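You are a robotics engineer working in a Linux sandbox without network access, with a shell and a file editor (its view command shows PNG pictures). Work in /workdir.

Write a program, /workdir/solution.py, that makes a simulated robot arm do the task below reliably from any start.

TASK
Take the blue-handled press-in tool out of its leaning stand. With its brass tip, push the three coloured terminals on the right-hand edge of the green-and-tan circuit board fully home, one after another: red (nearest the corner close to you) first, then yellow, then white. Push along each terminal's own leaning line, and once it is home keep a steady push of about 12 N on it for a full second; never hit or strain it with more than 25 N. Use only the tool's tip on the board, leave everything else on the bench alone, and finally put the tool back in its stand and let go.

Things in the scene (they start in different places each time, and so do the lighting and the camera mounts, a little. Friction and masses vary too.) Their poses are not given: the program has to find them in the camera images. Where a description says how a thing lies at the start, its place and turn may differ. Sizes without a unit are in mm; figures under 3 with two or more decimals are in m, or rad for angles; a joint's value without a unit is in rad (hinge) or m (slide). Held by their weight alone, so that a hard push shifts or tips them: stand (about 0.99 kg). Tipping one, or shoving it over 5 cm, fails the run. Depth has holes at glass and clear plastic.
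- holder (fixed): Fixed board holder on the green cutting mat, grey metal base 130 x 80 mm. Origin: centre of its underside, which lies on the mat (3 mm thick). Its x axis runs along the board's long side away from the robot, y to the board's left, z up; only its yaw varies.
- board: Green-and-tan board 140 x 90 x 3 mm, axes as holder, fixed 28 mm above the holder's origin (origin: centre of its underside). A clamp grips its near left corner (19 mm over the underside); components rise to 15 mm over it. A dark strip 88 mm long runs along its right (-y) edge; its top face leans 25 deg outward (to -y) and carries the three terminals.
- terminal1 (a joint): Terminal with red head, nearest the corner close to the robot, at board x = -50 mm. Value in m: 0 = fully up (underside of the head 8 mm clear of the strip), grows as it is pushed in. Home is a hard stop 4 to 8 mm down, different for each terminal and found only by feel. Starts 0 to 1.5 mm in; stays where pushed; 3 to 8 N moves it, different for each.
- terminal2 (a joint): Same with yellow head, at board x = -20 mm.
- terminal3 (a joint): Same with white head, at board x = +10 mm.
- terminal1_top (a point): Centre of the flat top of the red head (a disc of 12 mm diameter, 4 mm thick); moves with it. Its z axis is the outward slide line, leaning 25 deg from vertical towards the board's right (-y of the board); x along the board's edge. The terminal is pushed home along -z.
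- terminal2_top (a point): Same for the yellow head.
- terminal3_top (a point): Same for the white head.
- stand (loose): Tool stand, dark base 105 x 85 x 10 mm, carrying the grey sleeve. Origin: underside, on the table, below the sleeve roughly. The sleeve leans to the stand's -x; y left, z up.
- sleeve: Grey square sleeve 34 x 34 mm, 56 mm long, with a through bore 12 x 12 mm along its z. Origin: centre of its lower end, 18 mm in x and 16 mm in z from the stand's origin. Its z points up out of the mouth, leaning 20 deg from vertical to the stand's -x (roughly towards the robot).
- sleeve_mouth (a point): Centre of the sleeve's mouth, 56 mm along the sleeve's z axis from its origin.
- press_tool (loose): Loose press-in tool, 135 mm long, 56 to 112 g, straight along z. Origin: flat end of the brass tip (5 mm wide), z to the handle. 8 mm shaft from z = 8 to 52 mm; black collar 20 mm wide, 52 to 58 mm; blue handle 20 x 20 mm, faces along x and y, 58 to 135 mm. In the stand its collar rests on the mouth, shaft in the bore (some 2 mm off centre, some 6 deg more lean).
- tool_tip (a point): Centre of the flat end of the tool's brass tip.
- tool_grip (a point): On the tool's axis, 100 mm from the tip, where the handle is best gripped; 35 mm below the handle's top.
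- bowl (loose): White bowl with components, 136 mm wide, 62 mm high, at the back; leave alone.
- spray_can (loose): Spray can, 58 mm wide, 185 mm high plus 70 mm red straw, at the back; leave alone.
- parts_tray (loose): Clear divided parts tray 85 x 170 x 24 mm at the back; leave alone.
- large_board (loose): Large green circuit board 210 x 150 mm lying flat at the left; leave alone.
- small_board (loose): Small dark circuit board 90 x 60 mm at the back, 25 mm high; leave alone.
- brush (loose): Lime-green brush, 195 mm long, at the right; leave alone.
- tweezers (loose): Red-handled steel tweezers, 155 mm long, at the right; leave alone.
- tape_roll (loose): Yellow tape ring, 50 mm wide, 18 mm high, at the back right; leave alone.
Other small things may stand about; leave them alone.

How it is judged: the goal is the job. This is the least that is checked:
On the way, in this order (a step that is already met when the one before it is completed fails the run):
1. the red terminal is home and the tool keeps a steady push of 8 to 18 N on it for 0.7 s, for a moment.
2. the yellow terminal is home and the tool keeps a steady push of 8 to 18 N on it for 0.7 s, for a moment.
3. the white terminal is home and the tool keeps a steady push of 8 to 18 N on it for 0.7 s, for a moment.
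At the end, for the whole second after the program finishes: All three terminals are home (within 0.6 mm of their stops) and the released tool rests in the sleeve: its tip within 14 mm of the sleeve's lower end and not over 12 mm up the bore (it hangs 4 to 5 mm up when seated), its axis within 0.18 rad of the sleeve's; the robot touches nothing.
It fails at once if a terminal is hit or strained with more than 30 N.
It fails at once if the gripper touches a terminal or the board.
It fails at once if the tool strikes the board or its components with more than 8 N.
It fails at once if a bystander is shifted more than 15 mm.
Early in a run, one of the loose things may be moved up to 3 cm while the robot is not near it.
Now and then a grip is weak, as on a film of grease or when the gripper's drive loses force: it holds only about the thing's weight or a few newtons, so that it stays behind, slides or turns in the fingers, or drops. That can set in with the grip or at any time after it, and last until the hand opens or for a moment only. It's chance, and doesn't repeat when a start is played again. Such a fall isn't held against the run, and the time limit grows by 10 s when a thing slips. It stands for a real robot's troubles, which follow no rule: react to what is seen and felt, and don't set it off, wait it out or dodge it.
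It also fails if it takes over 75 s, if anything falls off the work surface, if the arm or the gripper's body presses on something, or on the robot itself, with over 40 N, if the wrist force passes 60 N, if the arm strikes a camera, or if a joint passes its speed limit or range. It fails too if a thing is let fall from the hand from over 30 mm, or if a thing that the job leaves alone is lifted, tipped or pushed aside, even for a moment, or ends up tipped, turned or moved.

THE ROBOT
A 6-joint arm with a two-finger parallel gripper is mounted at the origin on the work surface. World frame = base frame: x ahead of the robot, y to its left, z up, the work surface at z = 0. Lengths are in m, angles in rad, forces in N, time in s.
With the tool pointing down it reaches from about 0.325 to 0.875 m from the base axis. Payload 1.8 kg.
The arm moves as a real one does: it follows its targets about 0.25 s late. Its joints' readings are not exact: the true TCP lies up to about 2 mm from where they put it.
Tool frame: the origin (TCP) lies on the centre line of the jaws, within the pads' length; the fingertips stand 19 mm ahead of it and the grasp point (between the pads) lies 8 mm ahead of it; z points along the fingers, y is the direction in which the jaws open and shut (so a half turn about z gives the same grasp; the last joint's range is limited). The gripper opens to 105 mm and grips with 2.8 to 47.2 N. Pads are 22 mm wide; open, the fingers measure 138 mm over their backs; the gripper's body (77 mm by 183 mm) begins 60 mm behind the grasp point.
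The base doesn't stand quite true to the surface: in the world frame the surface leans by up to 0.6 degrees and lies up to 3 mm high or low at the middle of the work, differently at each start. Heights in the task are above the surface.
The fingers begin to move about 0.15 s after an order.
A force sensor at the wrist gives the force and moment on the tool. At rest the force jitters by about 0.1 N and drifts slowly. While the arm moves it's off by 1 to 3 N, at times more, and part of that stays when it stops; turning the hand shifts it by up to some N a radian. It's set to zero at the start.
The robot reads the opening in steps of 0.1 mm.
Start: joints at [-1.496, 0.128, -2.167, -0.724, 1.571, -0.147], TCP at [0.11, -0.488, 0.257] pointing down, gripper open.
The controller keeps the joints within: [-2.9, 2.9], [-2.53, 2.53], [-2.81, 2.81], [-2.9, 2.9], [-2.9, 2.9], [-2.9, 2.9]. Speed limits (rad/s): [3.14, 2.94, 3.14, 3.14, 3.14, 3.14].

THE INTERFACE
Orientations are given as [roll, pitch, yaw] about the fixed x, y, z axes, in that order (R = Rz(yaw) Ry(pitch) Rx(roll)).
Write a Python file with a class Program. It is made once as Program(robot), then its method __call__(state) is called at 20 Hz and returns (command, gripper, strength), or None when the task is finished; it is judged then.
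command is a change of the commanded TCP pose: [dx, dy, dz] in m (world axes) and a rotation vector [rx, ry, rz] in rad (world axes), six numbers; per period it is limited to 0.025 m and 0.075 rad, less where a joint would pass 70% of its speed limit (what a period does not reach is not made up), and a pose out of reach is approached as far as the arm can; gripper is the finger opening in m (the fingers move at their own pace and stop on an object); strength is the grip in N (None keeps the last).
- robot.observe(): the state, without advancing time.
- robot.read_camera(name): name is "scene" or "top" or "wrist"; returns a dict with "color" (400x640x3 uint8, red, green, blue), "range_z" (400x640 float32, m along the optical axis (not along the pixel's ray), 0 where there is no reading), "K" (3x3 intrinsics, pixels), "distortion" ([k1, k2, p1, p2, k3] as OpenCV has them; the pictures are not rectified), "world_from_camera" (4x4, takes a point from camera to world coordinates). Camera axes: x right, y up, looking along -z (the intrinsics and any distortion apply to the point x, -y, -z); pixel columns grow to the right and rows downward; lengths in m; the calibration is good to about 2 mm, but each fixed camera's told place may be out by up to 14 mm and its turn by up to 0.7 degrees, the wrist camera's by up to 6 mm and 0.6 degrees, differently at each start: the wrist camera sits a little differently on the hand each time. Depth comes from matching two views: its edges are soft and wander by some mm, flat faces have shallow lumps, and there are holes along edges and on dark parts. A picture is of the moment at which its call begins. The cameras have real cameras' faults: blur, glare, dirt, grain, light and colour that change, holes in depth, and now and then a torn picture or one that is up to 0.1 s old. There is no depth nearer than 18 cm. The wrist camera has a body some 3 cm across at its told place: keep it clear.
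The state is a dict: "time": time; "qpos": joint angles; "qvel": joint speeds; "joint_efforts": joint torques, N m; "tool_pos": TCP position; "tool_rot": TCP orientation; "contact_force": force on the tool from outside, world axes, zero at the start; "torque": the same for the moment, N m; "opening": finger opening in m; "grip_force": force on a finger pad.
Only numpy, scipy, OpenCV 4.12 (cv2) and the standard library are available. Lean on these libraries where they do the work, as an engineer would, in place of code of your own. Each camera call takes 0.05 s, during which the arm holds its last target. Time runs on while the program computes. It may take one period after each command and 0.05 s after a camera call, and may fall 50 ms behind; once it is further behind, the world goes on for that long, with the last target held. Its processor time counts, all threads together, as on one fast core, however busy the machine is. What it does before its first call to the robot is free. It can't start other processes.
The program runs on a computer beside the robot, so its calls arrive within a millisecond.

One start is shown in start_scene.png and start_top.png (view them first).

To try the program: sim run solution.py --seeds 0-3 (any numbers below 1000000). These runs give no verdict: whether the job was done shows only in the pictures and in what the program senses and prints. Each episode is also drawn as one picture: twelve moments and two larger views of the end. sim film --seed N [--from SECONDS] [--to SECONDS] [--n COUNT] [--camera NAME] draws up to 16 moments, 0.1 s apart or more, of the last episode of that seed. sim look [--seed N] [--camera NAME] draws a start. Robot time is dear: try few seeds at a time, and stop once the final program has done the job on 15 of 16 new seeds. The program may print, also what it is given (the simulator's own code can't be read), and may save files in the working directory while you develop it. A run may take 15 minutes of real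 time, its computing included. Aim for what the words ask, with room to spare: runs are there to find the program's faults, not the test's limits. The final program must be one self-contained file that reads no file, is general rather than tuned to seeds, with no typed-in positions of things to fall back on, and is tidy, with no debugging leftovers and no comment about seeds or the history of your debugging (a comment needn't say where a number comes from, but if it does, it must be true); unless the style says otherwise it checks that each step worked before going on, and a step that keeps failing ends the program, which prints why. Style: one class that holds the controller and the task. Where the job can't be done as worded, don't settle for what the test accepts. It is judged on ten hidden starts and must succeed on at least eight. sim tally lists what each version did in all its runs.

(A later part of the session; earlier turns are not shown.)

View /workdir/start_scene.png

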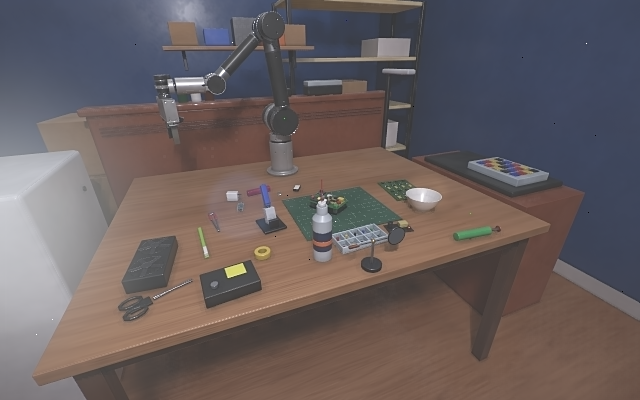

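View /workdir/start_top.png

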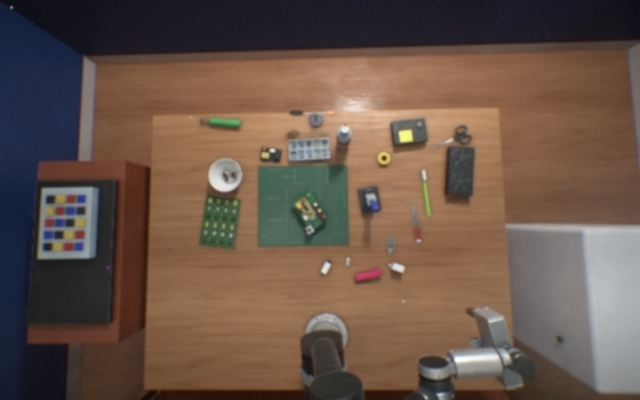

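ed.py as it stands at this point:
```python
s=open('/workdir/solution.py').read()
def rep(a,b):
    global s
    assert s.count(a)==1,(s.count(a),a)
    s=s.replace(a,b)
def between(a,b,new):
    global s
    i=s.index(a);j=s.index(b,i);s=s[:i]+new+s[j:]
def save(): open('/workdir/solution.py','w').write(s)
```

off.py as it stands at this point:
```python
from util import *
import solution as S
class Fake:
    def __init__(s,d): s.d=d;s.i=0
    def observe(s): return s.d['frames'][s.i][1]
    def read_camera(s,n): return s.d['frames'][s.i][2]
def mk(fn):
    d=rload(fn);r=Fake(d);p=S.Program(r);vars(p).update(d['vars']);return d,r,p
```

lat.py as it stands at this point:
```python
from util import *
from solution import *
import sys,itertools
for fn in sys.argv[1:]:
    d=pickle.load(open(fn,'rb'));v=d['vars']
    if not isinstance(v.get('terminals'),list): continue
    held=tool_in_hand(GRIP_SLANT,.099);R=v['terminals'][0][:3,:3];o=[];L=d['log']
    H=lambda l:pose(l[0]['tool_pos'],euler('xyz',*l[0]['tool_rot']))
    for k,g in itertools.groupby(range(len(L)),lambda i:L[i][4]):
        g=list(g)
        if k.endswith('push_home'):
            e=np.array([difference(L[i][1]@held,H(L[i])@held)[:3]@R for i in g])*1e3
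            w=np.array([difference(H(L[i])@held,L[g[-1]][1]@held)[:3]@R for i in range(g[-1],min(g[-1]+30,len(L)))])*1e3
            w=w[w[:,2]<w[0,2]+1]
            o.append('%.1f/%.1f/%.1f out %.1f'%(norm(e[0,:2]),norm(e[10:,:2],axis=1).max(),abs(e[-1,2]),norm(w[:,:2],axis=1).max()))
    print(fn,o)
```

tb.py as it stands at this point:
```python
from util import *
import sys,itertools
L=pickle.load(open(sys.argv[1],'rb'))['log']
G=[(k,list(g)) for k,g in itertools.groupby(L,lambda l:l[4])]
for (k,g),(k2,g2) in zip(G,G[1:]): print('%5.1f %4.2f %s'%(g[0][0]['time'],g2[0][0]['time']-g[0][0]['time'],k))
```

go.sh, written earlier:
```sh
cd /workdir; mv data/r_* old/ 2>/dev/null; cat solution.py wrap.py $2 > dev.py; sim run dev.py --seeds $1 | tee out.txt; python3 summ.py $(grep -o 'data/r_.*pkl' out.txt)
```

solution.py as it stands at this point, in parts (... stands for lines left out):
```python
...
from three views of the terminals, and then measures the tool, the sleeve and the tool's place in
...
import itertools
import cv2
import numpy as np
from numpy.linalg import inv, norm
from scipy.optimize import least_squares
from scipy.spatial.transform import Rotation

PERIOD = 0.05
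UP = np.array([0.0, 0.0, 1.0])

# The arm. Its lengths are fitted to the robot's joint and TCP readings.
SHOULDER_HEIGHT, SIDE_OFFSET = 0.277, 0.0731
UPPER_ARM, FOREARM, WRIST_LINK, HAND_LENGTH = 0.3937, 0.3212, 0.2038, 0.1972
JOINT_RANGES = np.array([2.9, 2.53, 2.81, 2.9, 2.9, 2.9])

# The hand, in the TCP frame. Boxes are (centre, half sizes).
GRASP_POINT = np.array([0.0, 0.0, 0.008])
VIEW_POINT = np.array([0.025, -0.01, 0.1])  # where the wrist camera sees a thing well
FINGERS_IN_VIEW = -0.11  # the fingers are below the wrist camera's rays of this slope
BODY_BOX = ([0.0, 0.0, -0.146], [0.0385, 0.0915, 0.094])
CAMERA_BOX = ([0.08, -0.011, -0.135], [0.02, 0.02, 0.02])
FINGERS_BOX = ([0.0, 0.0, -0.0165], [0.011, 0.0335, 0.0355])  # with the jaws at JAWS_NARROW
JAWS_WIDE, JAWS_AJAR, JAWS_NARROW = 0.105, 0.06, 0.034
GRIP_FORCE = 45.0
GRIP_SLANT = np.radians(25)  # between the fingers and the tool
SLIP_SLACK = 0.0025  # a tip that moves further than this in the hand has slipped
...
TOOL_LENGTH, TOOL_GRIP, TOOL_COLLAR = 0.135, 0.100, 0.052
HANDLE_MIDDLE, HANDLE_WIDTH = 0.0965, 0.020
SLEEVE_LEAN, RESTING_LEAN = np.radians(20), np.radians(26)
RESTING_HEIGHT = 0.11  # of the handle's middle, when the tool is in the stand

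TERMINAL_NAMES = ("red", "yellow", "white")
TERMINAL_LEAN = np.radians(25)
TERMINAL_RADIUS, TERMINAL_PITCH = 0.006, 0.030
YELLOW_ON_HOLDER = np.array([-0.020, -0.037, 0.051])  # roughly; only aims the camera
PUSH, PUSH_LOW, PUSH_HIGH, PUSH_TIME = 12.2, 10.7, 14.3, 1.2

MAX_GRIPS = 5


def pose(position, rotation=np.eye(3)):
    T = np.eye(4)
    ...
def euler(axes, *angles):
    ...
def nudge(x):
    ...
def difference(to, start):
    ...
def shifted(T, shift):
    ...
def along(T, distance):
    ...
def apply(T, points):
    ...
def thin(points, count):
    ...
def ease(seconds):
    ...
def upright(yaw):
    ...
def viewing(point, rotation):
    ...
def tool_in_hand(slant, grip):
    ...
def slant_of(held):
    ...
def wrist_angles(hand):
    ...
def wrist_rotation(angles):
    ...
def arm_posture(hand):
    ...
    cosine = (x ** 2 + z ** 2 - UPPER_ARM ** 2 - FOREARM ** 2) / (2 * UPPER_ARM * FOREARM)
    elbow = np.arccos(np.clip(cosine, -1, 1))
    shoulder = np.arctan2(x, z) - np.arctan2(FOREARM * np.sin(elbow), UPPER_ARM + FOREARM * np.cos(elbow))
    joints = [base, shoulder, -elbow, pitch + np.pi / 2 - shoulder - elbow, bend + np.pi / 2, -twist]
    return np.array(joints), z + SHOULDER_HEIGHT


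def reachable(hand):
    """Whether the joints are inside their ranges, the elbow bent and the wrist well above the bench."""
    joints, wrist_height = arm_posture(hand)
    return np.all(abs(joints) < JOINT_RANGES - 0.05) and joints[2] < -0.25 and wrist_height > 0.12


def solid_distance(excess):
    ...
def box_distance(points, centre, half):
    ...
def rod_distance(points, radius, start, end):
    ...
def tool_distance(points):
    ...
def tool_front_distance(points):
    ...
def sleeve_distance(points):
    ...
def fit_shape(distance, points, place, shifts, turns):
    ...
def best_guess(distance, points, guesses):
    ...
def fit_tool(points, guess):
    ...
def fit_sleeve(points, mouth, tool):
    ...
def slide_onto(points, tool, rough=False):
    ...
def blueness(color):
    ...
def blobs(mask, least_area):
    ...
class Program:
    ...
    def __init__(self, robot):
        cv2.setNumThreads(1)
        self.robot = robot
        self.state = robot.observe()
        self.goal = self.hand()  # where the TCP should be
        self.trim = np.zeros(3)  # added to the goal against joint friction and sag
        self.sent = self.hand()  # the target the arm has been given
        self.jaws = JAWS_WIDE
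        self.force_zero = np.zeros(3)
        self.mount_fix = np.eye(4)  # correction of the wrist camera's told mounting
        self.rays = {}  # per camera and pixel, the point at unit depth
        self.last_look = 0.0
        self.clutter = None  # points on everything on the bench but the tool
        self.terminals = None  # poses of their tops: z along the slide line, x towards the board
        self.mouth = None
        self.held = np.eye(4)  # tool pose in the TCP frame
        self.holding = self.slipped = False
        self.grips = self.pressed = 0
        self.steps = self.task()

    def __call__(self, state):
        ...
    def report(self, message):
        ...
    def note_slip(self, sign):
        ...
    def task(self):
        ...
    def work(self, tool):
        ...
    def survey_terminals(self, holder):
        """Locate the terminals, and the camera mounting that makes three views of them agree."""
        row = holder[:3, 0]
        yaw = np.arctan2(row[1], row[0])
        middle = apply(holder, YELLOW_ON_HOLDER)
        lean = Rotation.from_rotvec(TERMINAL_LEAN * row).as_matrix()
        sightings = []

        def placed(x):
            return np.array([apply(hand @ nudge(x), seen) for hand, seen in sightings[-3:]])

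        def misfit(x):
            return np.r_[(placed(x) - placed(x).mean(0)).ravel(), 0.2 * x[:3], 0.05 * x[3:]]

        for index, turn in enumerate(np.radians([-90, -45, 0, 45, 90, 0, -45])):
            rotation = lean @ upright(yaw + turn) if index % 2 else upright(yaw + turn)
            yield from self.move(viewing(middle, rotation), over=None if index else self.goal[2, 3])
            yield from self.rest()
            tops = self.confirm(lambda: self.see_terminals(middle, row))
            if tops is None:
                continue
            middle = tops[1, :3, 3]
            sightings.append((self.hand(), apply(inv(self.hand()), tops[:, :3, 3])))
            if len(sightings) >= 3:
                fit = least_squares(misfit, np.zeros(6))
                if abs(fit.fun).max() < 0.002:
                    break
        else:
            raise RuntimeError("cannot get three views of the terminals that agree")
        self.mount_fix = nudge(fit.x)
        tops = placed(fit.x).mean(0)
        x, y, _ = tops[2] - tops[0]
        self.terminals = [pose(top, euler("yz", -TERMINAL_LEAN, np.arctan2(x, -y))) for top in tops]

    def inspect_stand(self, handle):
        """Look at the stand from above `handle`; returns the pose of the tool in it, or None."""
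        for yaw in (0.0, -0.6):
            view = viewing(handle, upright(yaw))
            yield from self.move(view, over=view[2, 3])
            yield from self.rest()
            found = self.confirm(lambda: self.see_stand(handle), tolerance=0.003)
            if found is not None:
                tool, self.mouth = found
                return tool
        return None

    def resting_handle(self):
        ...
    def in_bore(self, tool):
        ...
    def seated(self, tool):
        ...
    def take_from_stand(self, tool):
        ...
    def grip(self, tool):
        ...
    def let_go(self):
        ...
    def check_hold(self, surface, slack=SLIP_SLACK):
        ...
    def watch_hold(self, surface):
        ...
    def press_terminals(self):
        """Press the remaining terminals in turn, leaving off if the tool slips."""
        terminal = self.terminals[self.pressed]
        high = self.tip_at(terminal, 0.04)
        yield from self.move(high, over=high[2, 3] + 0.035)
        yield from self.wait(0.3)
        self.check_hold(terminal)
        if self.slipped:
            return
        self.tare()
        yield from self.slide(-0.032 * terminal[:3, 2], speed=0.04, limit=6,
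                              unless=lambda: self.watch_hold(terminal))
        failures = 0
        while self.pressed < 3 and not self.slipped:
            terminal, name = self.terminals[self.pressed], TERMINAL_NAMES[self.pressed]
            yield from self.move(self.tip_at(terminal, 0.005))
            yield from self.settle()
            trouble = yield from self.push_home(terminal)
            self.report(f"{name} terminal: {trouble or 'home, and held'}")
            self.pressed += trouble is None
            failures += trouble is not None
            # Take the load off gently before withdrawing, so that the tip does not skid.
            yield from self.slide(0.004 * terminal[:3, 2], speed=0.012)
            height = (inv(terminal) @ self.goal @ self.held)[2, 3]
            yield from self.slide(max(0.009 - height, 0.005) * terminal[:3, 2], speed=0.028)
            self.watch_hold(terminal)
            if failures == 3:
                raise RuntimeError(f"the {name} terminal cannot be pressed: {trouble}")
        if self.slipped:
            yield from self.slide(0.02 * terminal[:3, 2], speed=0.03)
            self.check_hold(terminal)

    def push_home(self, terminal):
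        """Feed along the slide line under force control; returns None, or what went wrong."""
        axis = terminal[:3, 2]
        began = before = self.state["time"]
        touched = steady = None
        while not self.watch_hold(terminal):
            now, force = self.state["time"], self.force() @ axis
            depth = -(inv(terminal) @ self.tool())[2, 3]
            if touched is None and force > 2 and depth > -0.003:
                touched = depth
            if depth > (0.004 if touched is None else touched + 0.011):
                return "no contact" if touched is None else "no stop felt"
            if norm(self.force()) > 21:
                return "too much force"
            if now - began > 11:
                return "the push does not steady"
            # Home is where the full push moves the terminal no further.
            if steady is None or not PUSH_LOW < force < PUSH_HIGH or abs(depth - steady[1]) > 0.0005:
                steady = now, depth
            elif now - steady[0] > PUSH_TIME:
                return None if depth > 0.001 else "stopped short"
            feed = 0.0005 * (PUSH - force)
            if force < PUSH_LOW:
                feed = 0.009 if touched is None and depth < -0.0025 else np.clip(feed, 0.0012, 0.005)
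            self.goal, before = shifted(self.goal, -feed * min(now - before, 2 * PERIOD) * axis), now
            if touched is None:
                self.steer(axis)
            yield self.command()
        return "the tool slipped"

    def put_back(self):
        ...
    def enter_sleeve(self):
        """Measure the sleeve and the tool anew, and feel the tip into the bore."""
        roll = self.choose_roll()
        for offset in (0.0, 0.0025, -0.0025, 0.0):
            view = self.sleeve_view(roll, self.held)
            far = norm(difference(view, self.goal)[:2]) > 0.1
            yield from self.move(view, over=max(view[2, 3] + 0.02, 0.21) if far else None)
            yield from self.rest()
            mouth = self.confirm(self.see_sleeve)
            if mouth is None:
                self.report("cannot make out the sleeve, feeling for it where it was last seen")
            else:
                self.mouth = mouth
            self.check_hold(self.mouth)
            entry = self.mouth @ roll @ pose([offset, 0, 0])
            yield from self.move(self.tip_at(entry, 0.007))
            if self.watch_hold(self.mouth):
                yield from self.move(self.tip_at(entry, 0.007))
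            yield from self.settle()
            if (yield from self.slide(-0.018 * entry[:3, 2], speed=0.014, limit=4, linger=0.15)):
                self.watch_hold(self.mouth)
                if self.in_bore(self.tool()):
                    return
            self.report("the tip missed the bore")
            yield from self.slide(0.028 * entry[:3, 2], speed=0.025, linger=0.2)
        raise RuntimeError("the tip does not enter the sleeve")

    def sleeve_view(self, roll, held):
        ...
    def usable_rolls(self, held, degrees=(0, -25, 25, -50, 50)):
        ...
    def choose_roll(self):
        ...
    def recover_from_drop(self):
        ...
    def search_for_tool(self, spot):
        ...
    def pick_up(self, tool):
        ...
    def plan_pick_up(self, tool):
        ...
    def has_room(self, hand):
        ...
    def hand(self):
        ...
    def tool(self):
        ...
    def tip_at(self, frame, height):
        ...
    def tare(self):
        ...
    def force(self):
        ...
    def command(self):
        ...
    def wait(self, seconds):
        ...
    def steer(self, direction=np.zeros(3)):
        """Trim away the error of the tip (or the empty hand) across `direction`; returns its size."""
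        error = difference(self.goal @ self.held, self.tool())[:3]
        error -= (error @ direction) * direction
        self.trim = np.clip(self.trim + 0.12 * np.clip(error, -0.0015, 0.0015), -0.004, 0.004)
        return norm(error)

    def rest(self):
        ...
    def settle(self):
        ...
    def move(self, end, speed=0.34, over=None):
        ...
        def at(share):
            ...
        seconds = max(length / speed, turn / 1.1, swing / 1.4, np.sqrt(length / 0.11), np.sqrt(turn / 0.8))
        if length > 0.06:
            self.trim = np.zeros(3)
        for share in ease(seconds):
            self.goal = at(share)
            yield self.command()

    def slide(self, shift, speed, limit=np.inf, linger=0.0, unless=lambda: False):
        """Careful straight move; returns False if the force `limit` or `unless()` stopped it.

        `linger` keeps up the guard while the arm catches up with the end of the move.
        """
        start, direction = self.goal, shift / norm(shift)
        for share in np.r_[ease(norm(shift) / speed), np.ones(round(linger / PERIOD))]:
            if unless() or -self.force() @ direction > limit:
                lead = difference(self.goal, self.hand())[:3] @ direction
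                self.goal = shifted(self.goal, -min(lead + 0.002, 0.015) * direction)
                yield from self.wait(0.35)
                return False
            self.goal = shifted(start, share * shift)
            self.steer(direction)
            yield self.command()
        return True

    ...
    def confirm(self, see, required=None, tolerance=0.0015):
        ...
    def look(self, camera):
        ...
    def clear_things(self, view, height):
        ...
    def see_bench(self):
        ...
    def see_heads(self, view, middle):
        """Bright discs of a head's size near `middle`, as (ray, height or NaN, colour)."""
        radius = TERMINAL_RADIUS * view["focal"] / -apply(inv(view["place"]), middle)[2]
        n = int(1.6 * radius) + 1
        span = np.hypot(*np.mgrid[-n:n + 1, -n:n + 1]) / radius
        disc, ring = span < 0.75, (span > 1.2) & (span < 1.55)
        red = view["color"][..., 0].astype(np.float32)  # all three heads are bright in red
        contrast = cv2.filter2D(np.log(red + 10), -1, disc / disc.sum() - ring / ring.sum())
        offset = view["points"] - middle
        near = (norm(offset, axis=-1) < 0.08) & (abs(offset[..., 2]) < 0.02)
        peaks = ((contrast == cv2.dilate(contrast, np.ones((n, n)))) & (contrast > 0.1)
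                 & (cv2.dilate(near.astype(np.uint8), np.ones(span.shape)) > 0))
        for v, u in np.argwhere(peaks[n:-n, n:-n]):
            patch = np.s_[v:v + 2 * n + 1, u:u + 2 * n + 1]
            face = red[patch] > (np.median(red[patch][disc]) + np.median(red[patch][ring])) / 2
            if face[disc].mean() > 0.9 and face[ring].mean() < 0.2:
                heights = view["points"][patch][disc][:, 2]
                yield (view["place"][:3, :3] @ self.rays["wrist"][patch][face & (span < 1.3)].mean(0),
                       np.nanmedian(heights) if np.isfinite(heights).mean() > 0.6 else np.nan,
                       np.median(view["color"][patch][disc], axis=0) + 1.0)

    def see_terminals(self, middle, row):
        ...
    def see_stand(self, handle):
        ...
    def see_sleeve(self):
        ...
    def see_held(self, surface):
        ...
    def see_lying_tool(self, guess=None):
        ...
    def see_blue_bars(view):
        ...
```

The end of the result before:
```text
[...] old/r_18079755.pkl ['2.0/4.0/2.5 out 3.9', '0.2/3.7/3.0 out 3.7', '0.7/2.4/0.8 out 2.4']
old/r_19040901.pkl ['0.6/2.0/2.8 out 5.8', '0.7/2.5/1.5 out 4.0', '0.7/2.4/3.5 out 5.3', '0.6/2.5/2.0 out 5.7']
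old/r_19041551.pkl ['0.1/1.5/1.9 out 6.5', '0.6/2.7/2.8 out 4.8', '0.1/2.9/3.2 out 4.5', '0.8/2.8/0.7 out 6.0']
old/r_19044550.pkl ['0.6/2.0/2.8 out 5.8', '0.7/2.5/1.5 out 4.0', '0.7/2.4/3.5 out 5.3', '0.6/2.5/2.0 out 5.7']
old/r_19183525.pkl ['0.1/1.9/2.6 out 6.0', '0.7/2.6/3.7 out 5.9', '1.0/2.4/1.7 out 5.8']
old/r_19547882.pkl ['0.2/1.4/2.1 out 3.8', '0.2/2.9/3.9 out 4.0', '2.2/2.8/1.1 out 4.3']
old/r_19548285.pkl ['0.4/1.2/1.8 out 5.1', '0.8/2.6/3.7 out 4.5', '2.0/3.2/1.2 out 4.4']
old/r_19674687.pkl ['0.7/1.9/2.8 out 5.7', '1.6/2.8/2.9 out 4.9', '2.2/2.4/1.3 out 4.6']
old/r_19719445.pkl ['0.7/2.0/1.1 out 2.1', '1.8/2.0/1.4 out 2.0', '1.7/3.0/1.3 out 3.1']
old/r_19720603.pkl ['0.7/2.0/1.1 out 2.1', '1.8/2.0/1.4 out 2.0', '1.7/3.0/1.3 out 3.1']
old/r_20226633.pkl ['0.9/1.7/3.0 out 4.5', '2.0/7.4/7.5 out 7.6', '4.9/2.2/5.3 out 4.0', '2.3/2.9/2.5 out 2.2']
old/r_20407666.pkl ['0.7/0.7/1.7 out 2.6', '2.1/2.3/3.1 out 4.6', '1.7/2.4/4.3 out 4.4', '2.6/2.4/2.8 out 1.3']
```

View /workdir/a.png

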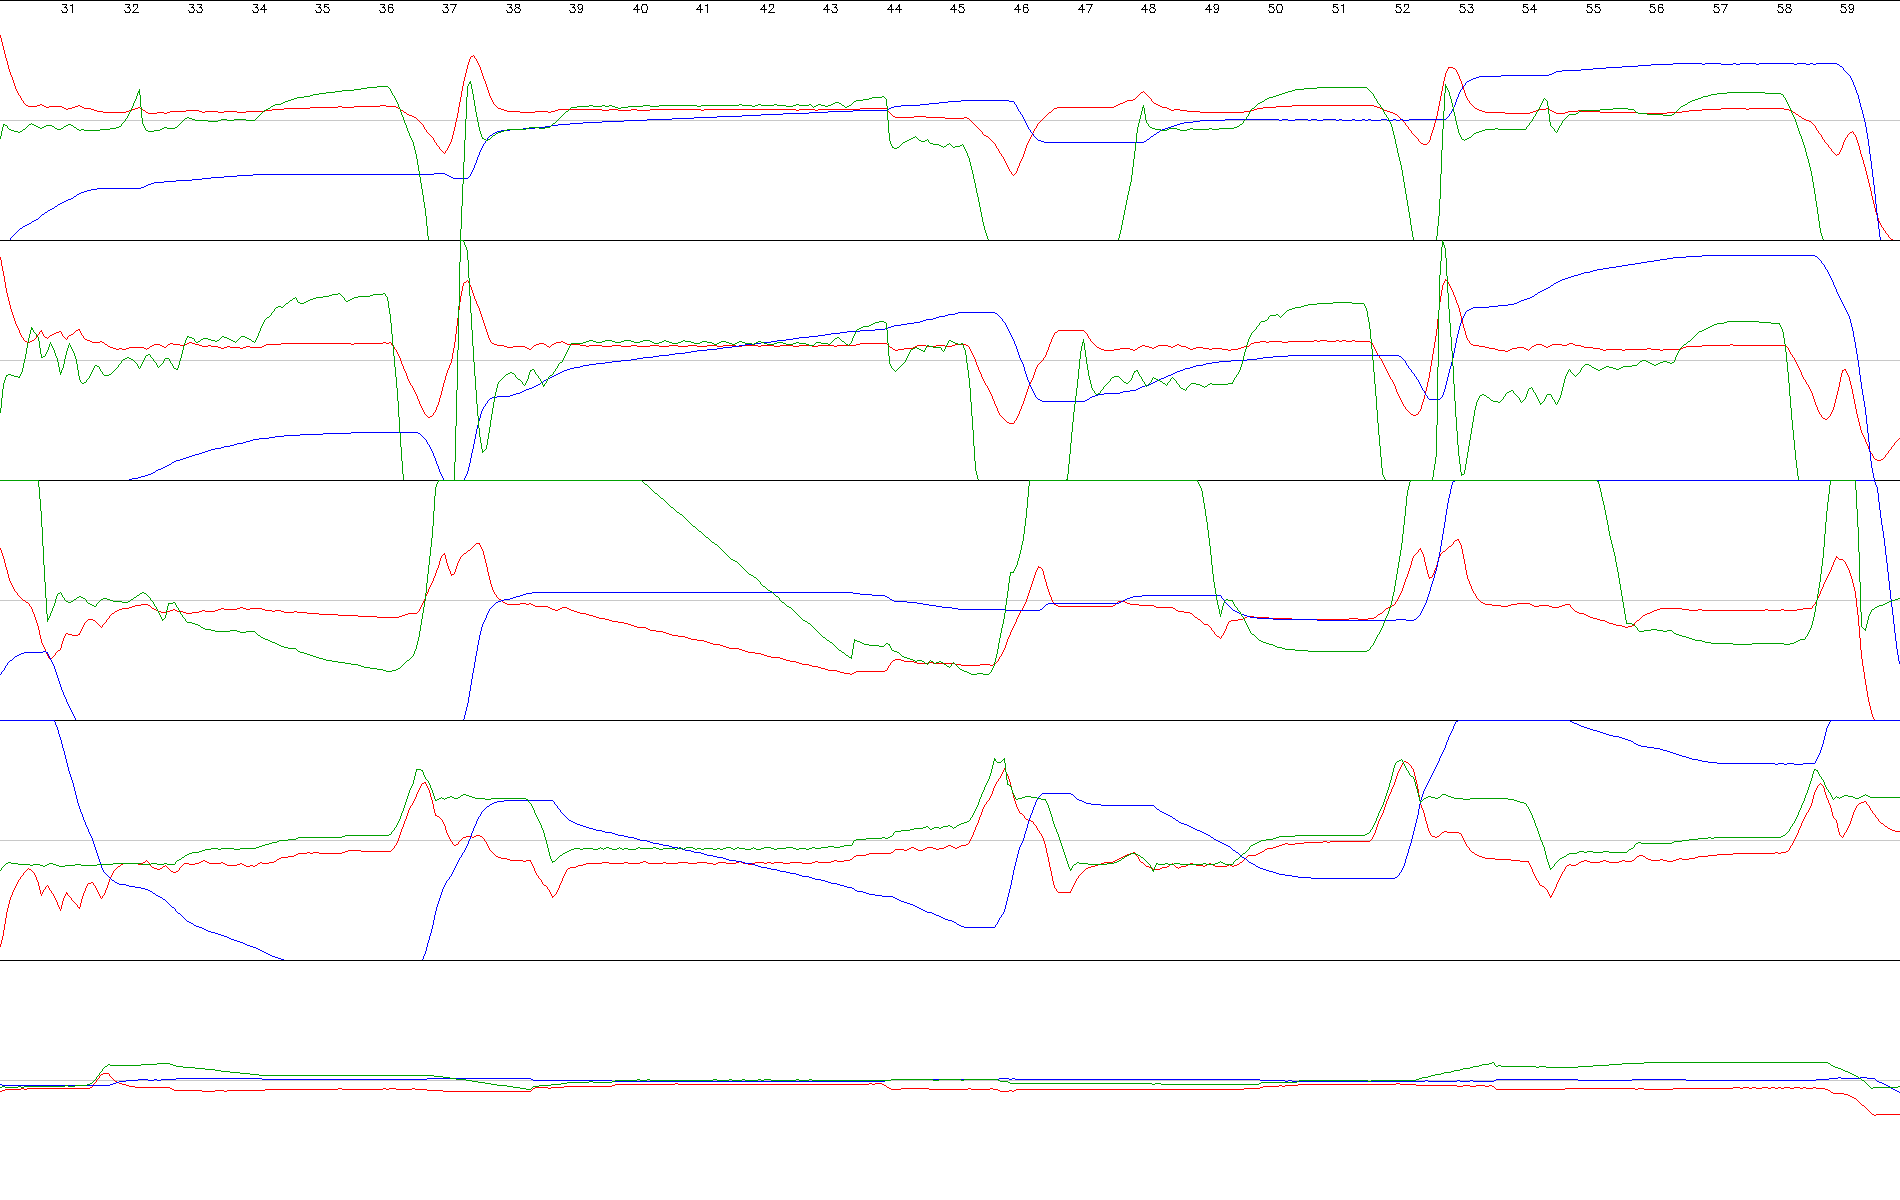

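```bash
cd /workdir; python3 - <<'E'
from ed import *
rep("JOINT_RANGES = np.array([2.9, 2.53, 2.81, 2.9, 2.9, 2.9])\n","JOINT_RANGES = np.array([2.9, 2.53, 2.81, 2.9, 2.9, 2.9])\nRUN_IN = np.array([0.018, 0.028, 0.028, 0.028, 0.0, 0.0])  # turn that frees a joint after it reverses\n")
rep("def reachable(",'''def hand_pose(joints):
    base, shoulder, elbow, wrist, bend, twist = joints
    pitch = shoulder - elbow + wrist - np.pi / 2
    arm = ([0, SIDE_OFFSET, SHOULDER_HEIGHT] + UPPER_ARM * euler("y", shoulder)[:, 2]
           + FOREARM * euler("y", shoulder - elbow)[:, 2] + WRIST_LINK * euler("y", pitch)[:, 0])
    rotation = wrist_rotation([base, pitch, bend - np.pi / 2, -twist])
    return along(pose(euler("z", base) @ arm, rotation), HAND_LENGTH)


def reachable(''')
rep("    def slide(self",'''    def line_up(self, frame, height):
        """Bring the tip to rest `height` above `frame`, ready to be fed down its z axis.

        A joint sticks for a while when it reverses, which would drive the tip sideways. So each
        joint is made to arrive turning the way the feed will turn it.
        """
        end = arm_posture(self.tip_at(frame, height))[0]
        back = arm_posture(self.tip_at(frame, height + 0.016))[0] - end
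        yield from self.move(hand_pose(end + np.sign(back) * np.maximum(abs(back), RUN_IN)))
        yield from self.wait(0.1)
        self.watch_hold(frame)
        self.trim = np.zeros(3)
        yield from self.move(self.tip_at(frame, height), speed=0.035)
        yield from self.settle()

    def slide(self''')
between("        if self.slipped:\n            return\n        self.tare()","        failures = 0","")
rep('''            yield from self.move(self.tip_at(terminal, 0.005))
            yield from self.settle()
''','''            yield from self.line_up(terminal, 0.005)
''')
between("            yield from self.move(self.tip_at(entry, 0.007))","            if (yield from self.slide(-0.018","            yield from self.line_up(entry, 0.006)\n")
rep("self.slide(-0.018 * entry","self.slide(-0.017 * entry")
rep('''            if touched is None:
                self.steer(axis)
''','''            if touched is None or (force < PUSH_LOW and astray > 0.0012):
                self.steer(axis)
''')
rep('''            depth = -(inv(terminal) @ self.tool())[2, 3]
''','''            tip = apply(inv(terminal), self.tool()[:3, 3])
            depth, astray = -tip[2], norm(tip[:2])
''')
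rep('''            if norm(self.force()) > 21:''','''            if touched is not None and astray > 0.0042:
                return "the tip is straying off the head"
            if norm(self.force()) > 21:''')
rep("-0.0015, 0.0015), -0.004, 0.004)","-0.0015, 0.0015), -0.006, 0.006)")
rep('''            yield from self.move(viewing(middle, rotation), over=None if index else self.goal[2, 3])
''','''            view = viewing(middle, rotation)
            yield from self.move(along(view, (SURVEY_HEIGHT - view[2, 3]) / view[2, 2]))
''')
rep("        sightings = []\n","        sightings = []\n        self.jaws = JAWS_NARROW\n")
rep('''        for yaw in (0.0, -0.6):
''','''        self.jaws = JAWS_WIDE
        for yaw in (0.0, -0.6):
''')
rep("PUSH, PUSH_LOW,","SURVEY_HEIGHT = 0.2  # of the TCP, so that the fingers pass over the tool in its stand\nPUSH, PUSH_LOW,")
rep("far = norm(difference(view, self.goal)[:2]) > 0.1","far = norm(difference(self.mouth, self.tool())[:2]) > 0.06")
rep("face = red[patch] > (np.median(red[patch][disc]) + np.median(red[patch][ring])) / 2\n            if face[disc].mean() > 0.9 and face[ring].mean() < 0.2:","face = red[patch] > (np.median(red[patch][disc]) + np.median(red[patch][ring])) / 2\n            if face[disc].mean() > 0.9 and face[ring].mean() < 0.3:")
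save()
E
cat > o11.py <<'E'
from off import *
from solution import *
import sys
for fn in sys.argv[1:]:
    d,r,p=mk(fn)
    if not isinstance(p.terminals,list): continue
    o=p.see_bench();out=[];T=np.array(p.terminals)[:,:3,3];tm=max(l[0]['time'] for l in d['log'] if 'survey' in l[4])+.2
    for i,(n,st,f) in enumerate(d['frames']):
        r.i=i
        if n=='wrist' and st['time']<tm:
            t=p.see_terminals(T[1],o[0,:3,0]);out.append('-' if t is None else '%.1f'%(abs(t[:,:3,3]-T).max()*1e3))
    print(fn,*out, abs(hand_pose(st['qpos'])-pose(st['tool_pos'],euler('xyz',*st['tool_rot']))).max().round(5),abs(arm_posture(hand_pose(st['qpos']))[0]-st['qpos']).max().round(6))
E
python3 o11.py old/r_*.pkl; bash go.sh 13-16; python3 lat.py data/r_*.pkl; python3 o11.py data/r_*.pkl
```

View /workdir/f.png

```text
old/r_17979804.pkl 0.5 0.3 0.3 0.1 0.4 0.3 6e-05 0.0
old/r_18079755.pkl 0.4 0.5 0.2 0.4 0.4 0.4 5e-05 0.0
old/r_19040901.pkl 0.5 0.3 0.1 0.2 0.3 0.4 6e-05 0.0
old/r_19041551.pkl 0.3 0.4 0.4 0.2 0.3 0.4 7e-05 0.0
old/r_19044550.pkl 0.5 0.3 0.1 0.2 0.3 0.4 6e-05 0.0
old/r_19183525.pkl 0.6 0.3 0.2 0.2 0.5 0.2 6e-05 0.0
old/r_19547882.pkl 0.3 0.3 0.2 0.3 0.5 0.4 6e-05 0.0
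old/r_19548285.pkl 0.4 0.4 0.3 0.2 0.5 0.1 7e-05 0.0
old/r_19674687.pkl 0.4 0.4 0.4 0.4 0.6 0.5 6e-05 0.0
old/r_19719445.pkl 0.6 0.4 0.2 0.3 0.2 0.4 6e-05 0.0
old/r_19720603.pkl 0.6 0.4 0.2 0.3 0.2 0.4 6e-05 0.0
old/r_20226633.pkl 0.4 0.4 0.4 0.2 0.3 0.4 6e-05 0.0
old/r_20407666.pkl - 0.6 0.7 0.8 0.9 0.3 0.3 0.3 0.2 0.9 0.8 1.0 0.9 0.9 0.3 0.3 8e-05 0.0
seed 13: ran (48.8 s, 0.2 s of it while the program computed)
  peaks (forces smoothed over 0.04 s; joint_speed as a share of its limit): {'wrist_N': 14.13, 'joint_speed': 0.38}
  printed:
       mount [ 0.0004 -0.0036  0.0039  0.0048 -0.004  -0.002 ] mouth [ 0.5032 -0.3033  0.0664] aim err [ 0.0015 -0.009  -0.0042]
       9.2 tool in sleeve [ 0.0028  0.0008 -0.0504  0.0059 -0.0976 -0.0213] stand moved [0. 0. 0.]
     22.6 s  red terminal: home, and held
     29.6 s  yellow terminal: home, and held
     36.5 s  white terminal: home, and held
       47.2 tool in sleeve [ 0.0034  0.0016 -0.0504  0.0262 -0.1036  0.0137] stand moved [-0.0004  0.0008 -0.0179]
     47.2 s  done: all three terminals pressed, tool seated in its stand
    /workdir/data/r_20647283.pkl
seed 14: ran (50.58 s, 0.17 s of it while the program computed)
  peaks (forces smoothed over 0.04 s; joint_speed as a share of its limit): {'wrist_N': 15.01, 'joint_speed': 0.4}
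  printed:
       mount [ 0.0025 -0.0009  0.0018  0.0028  0.0019 -0.0006] mouth [ 0.5326 -0.1764  0.0684] aim err [-0.0055 -0.0048 -0.0022]
       10.8 tool in sleeve [ 0.0038  0.0004 -0.0506  0.0138 -0.1178  0.0234] stand moved [0. 0. 0.]
     23.7 s  red terminal: home, and held
     30.8 s  yellow terminal: home, and held
     38.0 s  white terminal: home, and held
       49.0 tool in sleeve [ 0.0039  0.0001 -0.0505  0.0295 -0.1172 -0.0969] stand moved [-0.0003  0.0009  0.0089]
     49.0 s  done: all three terminals pressed, tool seated in its stand
    /workdir/data/r_20663619.pkl
seed 15: ran (55.55 s, 0.15 s of it while the program computed)
  peaks (forces smoothed over 0.04 s; joint_speed as a share of its limit): {'wrist_N': 13.09, 'joint_speed': 0.41}
  printed:
       mount [ 0.0013  0.0041  0.0044 -0.0081  0.0007  0.0028] mouth [ 0.5298 -0.3331  0.0618] aim err [-0.003  -0.0063 -0.0088]
       11.2 tool in sleeve [ 0.0035 -0.0005 -0.0501  0.0024 -0.1056  0.0172] stand moved [0. 0. 0.]
     13.7 s  the grip has lost its force
       17.1 tool in sleeve [ 0.0033  0.0005 -0.0501  0.0037 -0.1032 -0.0129] stand moved [0.0002 0.0008 0.0208]
     29.6 s  red terminal: home, and held
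     36.4 s  yellow terminal: home, and held
     43.5 s  white terminal: home, and held
       54.0 tool in sleeve [ 0.0031 -0.0045 -0.0501 -0.0279 -0.1018 -0.0101] stand moved [-0.0012  0.0026  0.0173]
     54.0 s  done: all three terminals pressed, tool seated in its stand
    /workdir/data/r_20669857.pkl
seed 16: ran (46.2 s, 0.1 s of it while the program computed)
  peaks (forces smoothed over 0.04 s; joint_speed as a share of its limit): {'wrist_N': 13.31, 'joint_speed': 0.39}
  printed:
       mount [ 0.0043  0.0008  0.0033  0.0058 -0.0003  0.0077] mouth [ 0.6227 -0.2548  0.0707] aim err [-0.0011 -0.0037  0.0001]
       9.0 tool in sleeve [ 0.0034 -0.001  -0.0503 -0.0079 -0.1042  0.0465] stand moved [0. 0. 0.]
     21.1 s  red terminal: home, and held
     27.9 s  yellow terminal: home, and held
     34.6 s  white terminal: home, and held
       44.8 tool in sleeve [ 0.0036 -0.0028 -0.0502 -0.0218 -0.1049  0.112 ] stand moved [-0.0014  0.002  -0.0024]
     44.8 s  done: all three terminals pressed, tool seated in its stand
    /workdir/data/r_20649284.pkl
seed 13 drawn, picture: /workdir/pics/film_25_13.png
seed 14 drawn, picture: /workdir/pics/film_25_14.png
seed 15 drawn, picture: /workdir/pics/film_25_15.png
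seed 16 drawn, picture: /workdir/pics/film_25_16.png
4 run
data/r_20647283.pkl
   take_from_stand 4.4 | push 18.5-22.6 hold 11.1..12.2 peak 12.6 after 12.0 | push 25.4-29.6 hold 12.1..13.2 peak 13.5 after 8.3 | push 32.5-36.4 hold 10.9..12.5 peak 15.1 after 14.8 | enter_sleeve 0.7 | put_back 4.7
data/r_20663619.pkl
   take_from_stand 3.9 | push 19.9-23.6 hold 11.1..12.3 peak 15.8 after 14.5 | push 26.4-30.6 hold 10.8..12.3 peak 13.7 after 11.3 | push 33.5-38.0 hold 10.9..12.4 peak 16.5 after 16.2 | enter_sleeve 0.9 | put_back 1.0
data/r_20669857.pkl
   take_from_stand 0.7 | put_back 0.5 | take_from_stand 4.9 | push 25.9-29.5 hold 11.3..13.4 peak 14.0 after 4.2 | push 32.5-36.3 hold 10.8..11.3 peak 12.1 after 5.9 | push 39.3-43.5 hold 10.8..13.6 peak 14.2 after 8.6 | enter_sleeve 0.8 | put_back 4.3
data/r_20649284.pkl
   take_from_stand 5.3 | push 17.6-21.1 hold 11.0..12.9 peak 13.1 after 6.0 | push 24.0-27.8 hold 12.2..13.6 peak 13.9 after 5.4 | push 30.8-34.5 hold 11.5..12.7 peak 13.0 after 8.1 | enter_sleeve 0.7 | put_back 3.0
data/r_20647283.pkl ['0.2/1.4/2.5 out 3.3', '0.2/1.5/2.7 out 2.6', '0.2/0.8/1.7 out 5.6']
data/r_20649284.pkl ['0.2/1.5/2.1 out 2.1', '0.3/1.6/2.6 out 2.4', '0.3/0.9/1.2 out 2.9']
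data/r_20663619.pkl ['0.4/1.4/2.6 out 4.1', '0.4/1.5/3.3 out 3.7', '0.4/1.1/2.1 out 4.6']
data/r_20669857.pkl ['0.2/1.1/1.1 out 3.1', '0.2/1.8/3.1 out 3.4', '0.2/1.0/0.7 out 3.5']
data/r_20647283.pkl 0.6 0.3 0.3 0.2 0.4 0.2 6e-05 0.0
data/r_20649284.pkl 0.4 0.5 0.5 0.5 0.4 0.2 7e-05 0.0
data/r_20663619.pkl - - - - - 0.2 0.3 0.4 0.2 0.8 0.4 7e-05 0.0
data/r_20669857.pkl - - - - - 0.3 0.3 0.2 0.5 0.6 0.3 6e-05 0.0
```

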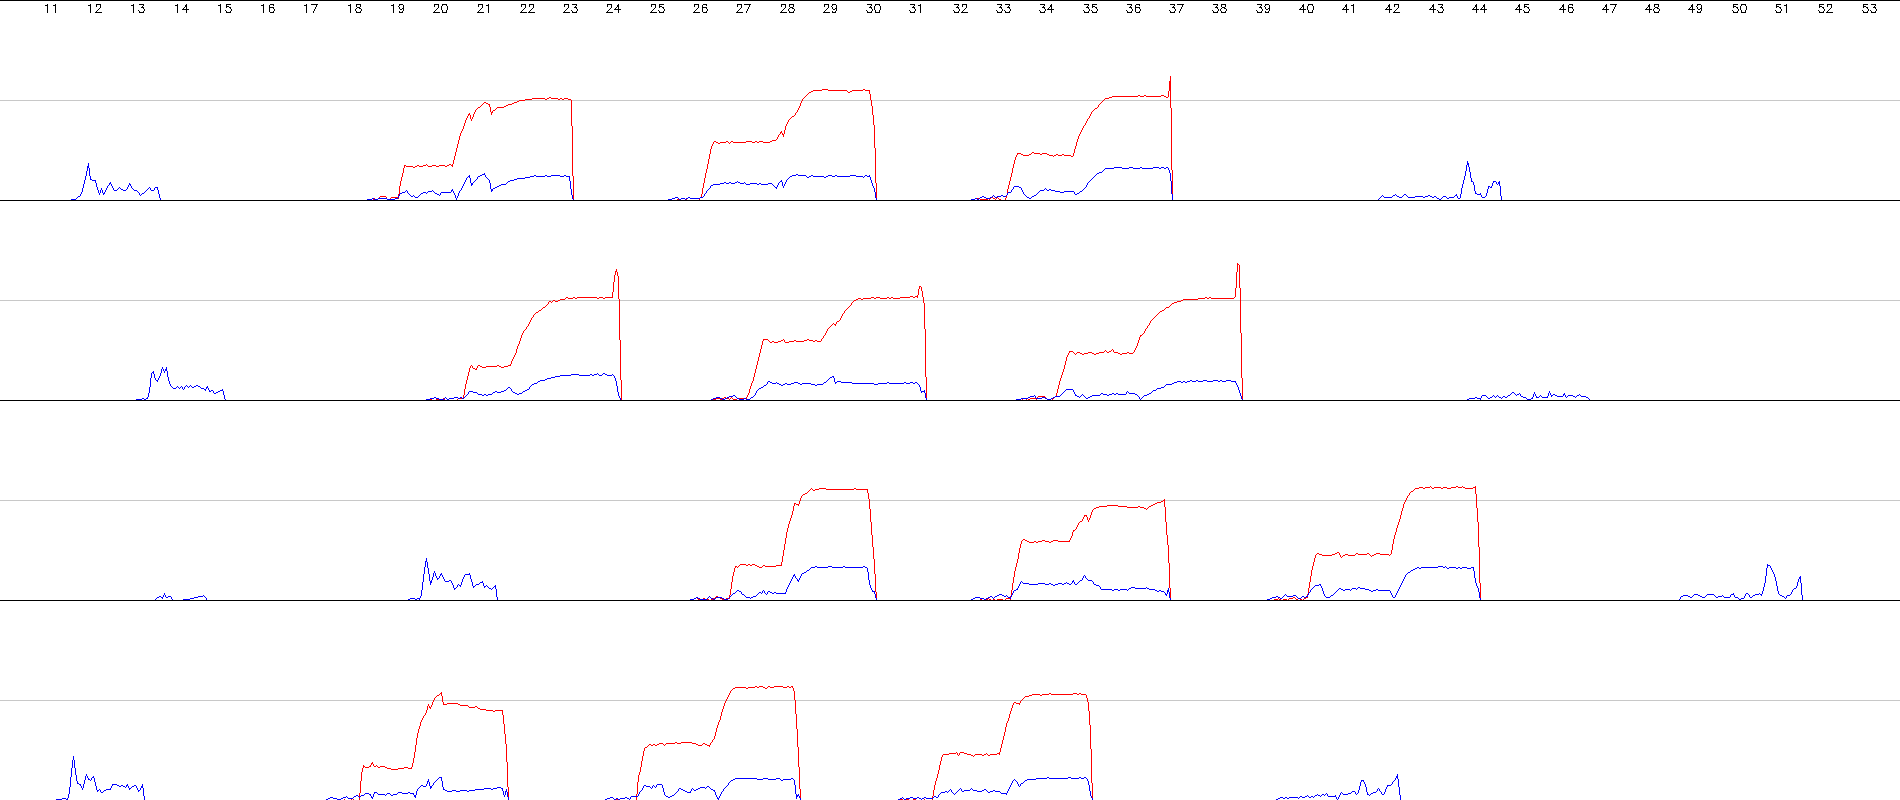

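```bash
cd /workdir; cat > o12.py <<'E'
from off import *
rows=[]
for fn in sorted(glob.glob('data/r_*.pkl')):
    d,r,p=mk(fn);tm=max(l[0]['time'] for l in d['log'] if 'survey' in l[4])+.2;ims=[];last=0
    for n,st,f in d['frames']:
        if n=='wrist' and last+1<st['time']<tm: last=st['time'];ims.append(cv2.resize(f['color'][90:210,240:400,::-1],None,fx=3,fy=3,interpolation=cv2.INTER_CUBIC))
    rows.append(np.hstack((ims+[0*ims[0]])[:4]))
cv2.imwrite('a.png',np.vstack(rows))
E
python3 o12.py; python3 tb.py data/r_20647283.pkl
```

View /workdir/a.png

```text
  0.0 2.75 survey_terminals/move
  2.8 0.30 survey_terminals/rest/wait
  3.0 0.20 survey_terminals/rest
  3.2 1.20 survey_terminals/move
  4.5 0.30 survey_terminals/rest/wait
  4.8 0.30 survey_terminals/rest
  5.0 1.20 survey_terminals/move
  6.2 0.30 survey_terminals/rest/wait
  6.5 0.25 survey_terminals/rest
  6.8 2.00 inspect_stand/inspect_stand/move
  8.8 0.30 inspect_stand/inspect_stand/rest/wait
  9.1 0.10 inspect_stand/inspect_stand/rest
  9.2 1.10 work/take_from_stand/move
 10.3 0.30 work/take_from_stand/grip/settle/rest/wait
 10.6 0.20 work/take_from_stand/grip/settle/rest
 10.8 0.25 work/take_from_stand/grip/settle
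 11.1 0.60 work/take_from_stand/grip/wait
 11.7 2.05 work/take_from_stand/slide
 13.7 0.25 work/take_from_stand/wait
 13.9 2.40 work/press_terminals/move
 16.4 0.30 work/press_terminals/wait
 16.6 0.45 work/press_terminals/line_up/move
 17.1 0.10 work/press_terminals/line_up/wait
 17.2 0.75 work/press_terminals/line_up/move
 17.9 0.30 work/press_terminals/line_up/settle/rest/wait
 18.2 0.25 work/press_terminals/line_up/settle
 18.5 4.10 work/press_terminals/push_home
 22.6 0.80 work/press_terminals/slide
 23.4 0.65 work/press_terminals/line_up/move
 24.1 0.10 work/press_terminals/line_up/wait
 24.1 0.75 work/press_terminals/line_up/move
 24.9 0.30 work/press_terminals/line_up/settle/rest/wait
 25.2 0.25 work/press_terminals/line_up/settle
 25.4 4.15 work/press_terminals/push_home
 29.6 0.75 work/press_terminals/slide
 30.4 0.65 work/press_terminals/line_up/move
 31.0 0.10 work/press_terminals/line_up/wait
 31.1 0.80 work/press_terminals/line_up/move
 31.9 0.30 work/press_terminals/line_up/settle/rest/wait
 32.2 0.25 work/press_terminals/line_up/settle
 32.5 4.00 work/press_terminals/push_home
 36.5 0.80 work/press_terminals/slide
 37.2 2.30 work/put_back/enter_sleeve/move
 39.5 0.30 work/put_back/enter_sleeve/rest/wait
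 39.9 0.20 work/put_back/enter_sleeve/rest
 40.0 0.70 work/put_back/enter_sleeve/line_up/move
 40.8 0.10 work/put_back/enter_sleeve/line_up/wait
 40.9 0.65 work/put_back/enter_sleeve/line_up/move
 41.5 0.30 work/put_back/enter_sleeve/line_up/settle/rest/wait
 41.8 0.05 work/put_back/enter_sleeve/line_up/settle
 41.9 1.40 work/put_back/enter_sleeve/slide
 43.2 1.45 work/put_back/slide
 44.7 0.45 work/put_back/wait
 45.1 0.80 work/put_back/move
 46.0 0.70 work/inspect_stand/inspect_stand/move
 46.6 0.30 work/inspect_stand/inspect_stand/rest/wait
 47.0 0.25 work/inspect_stand/inspect_stand/rest
```

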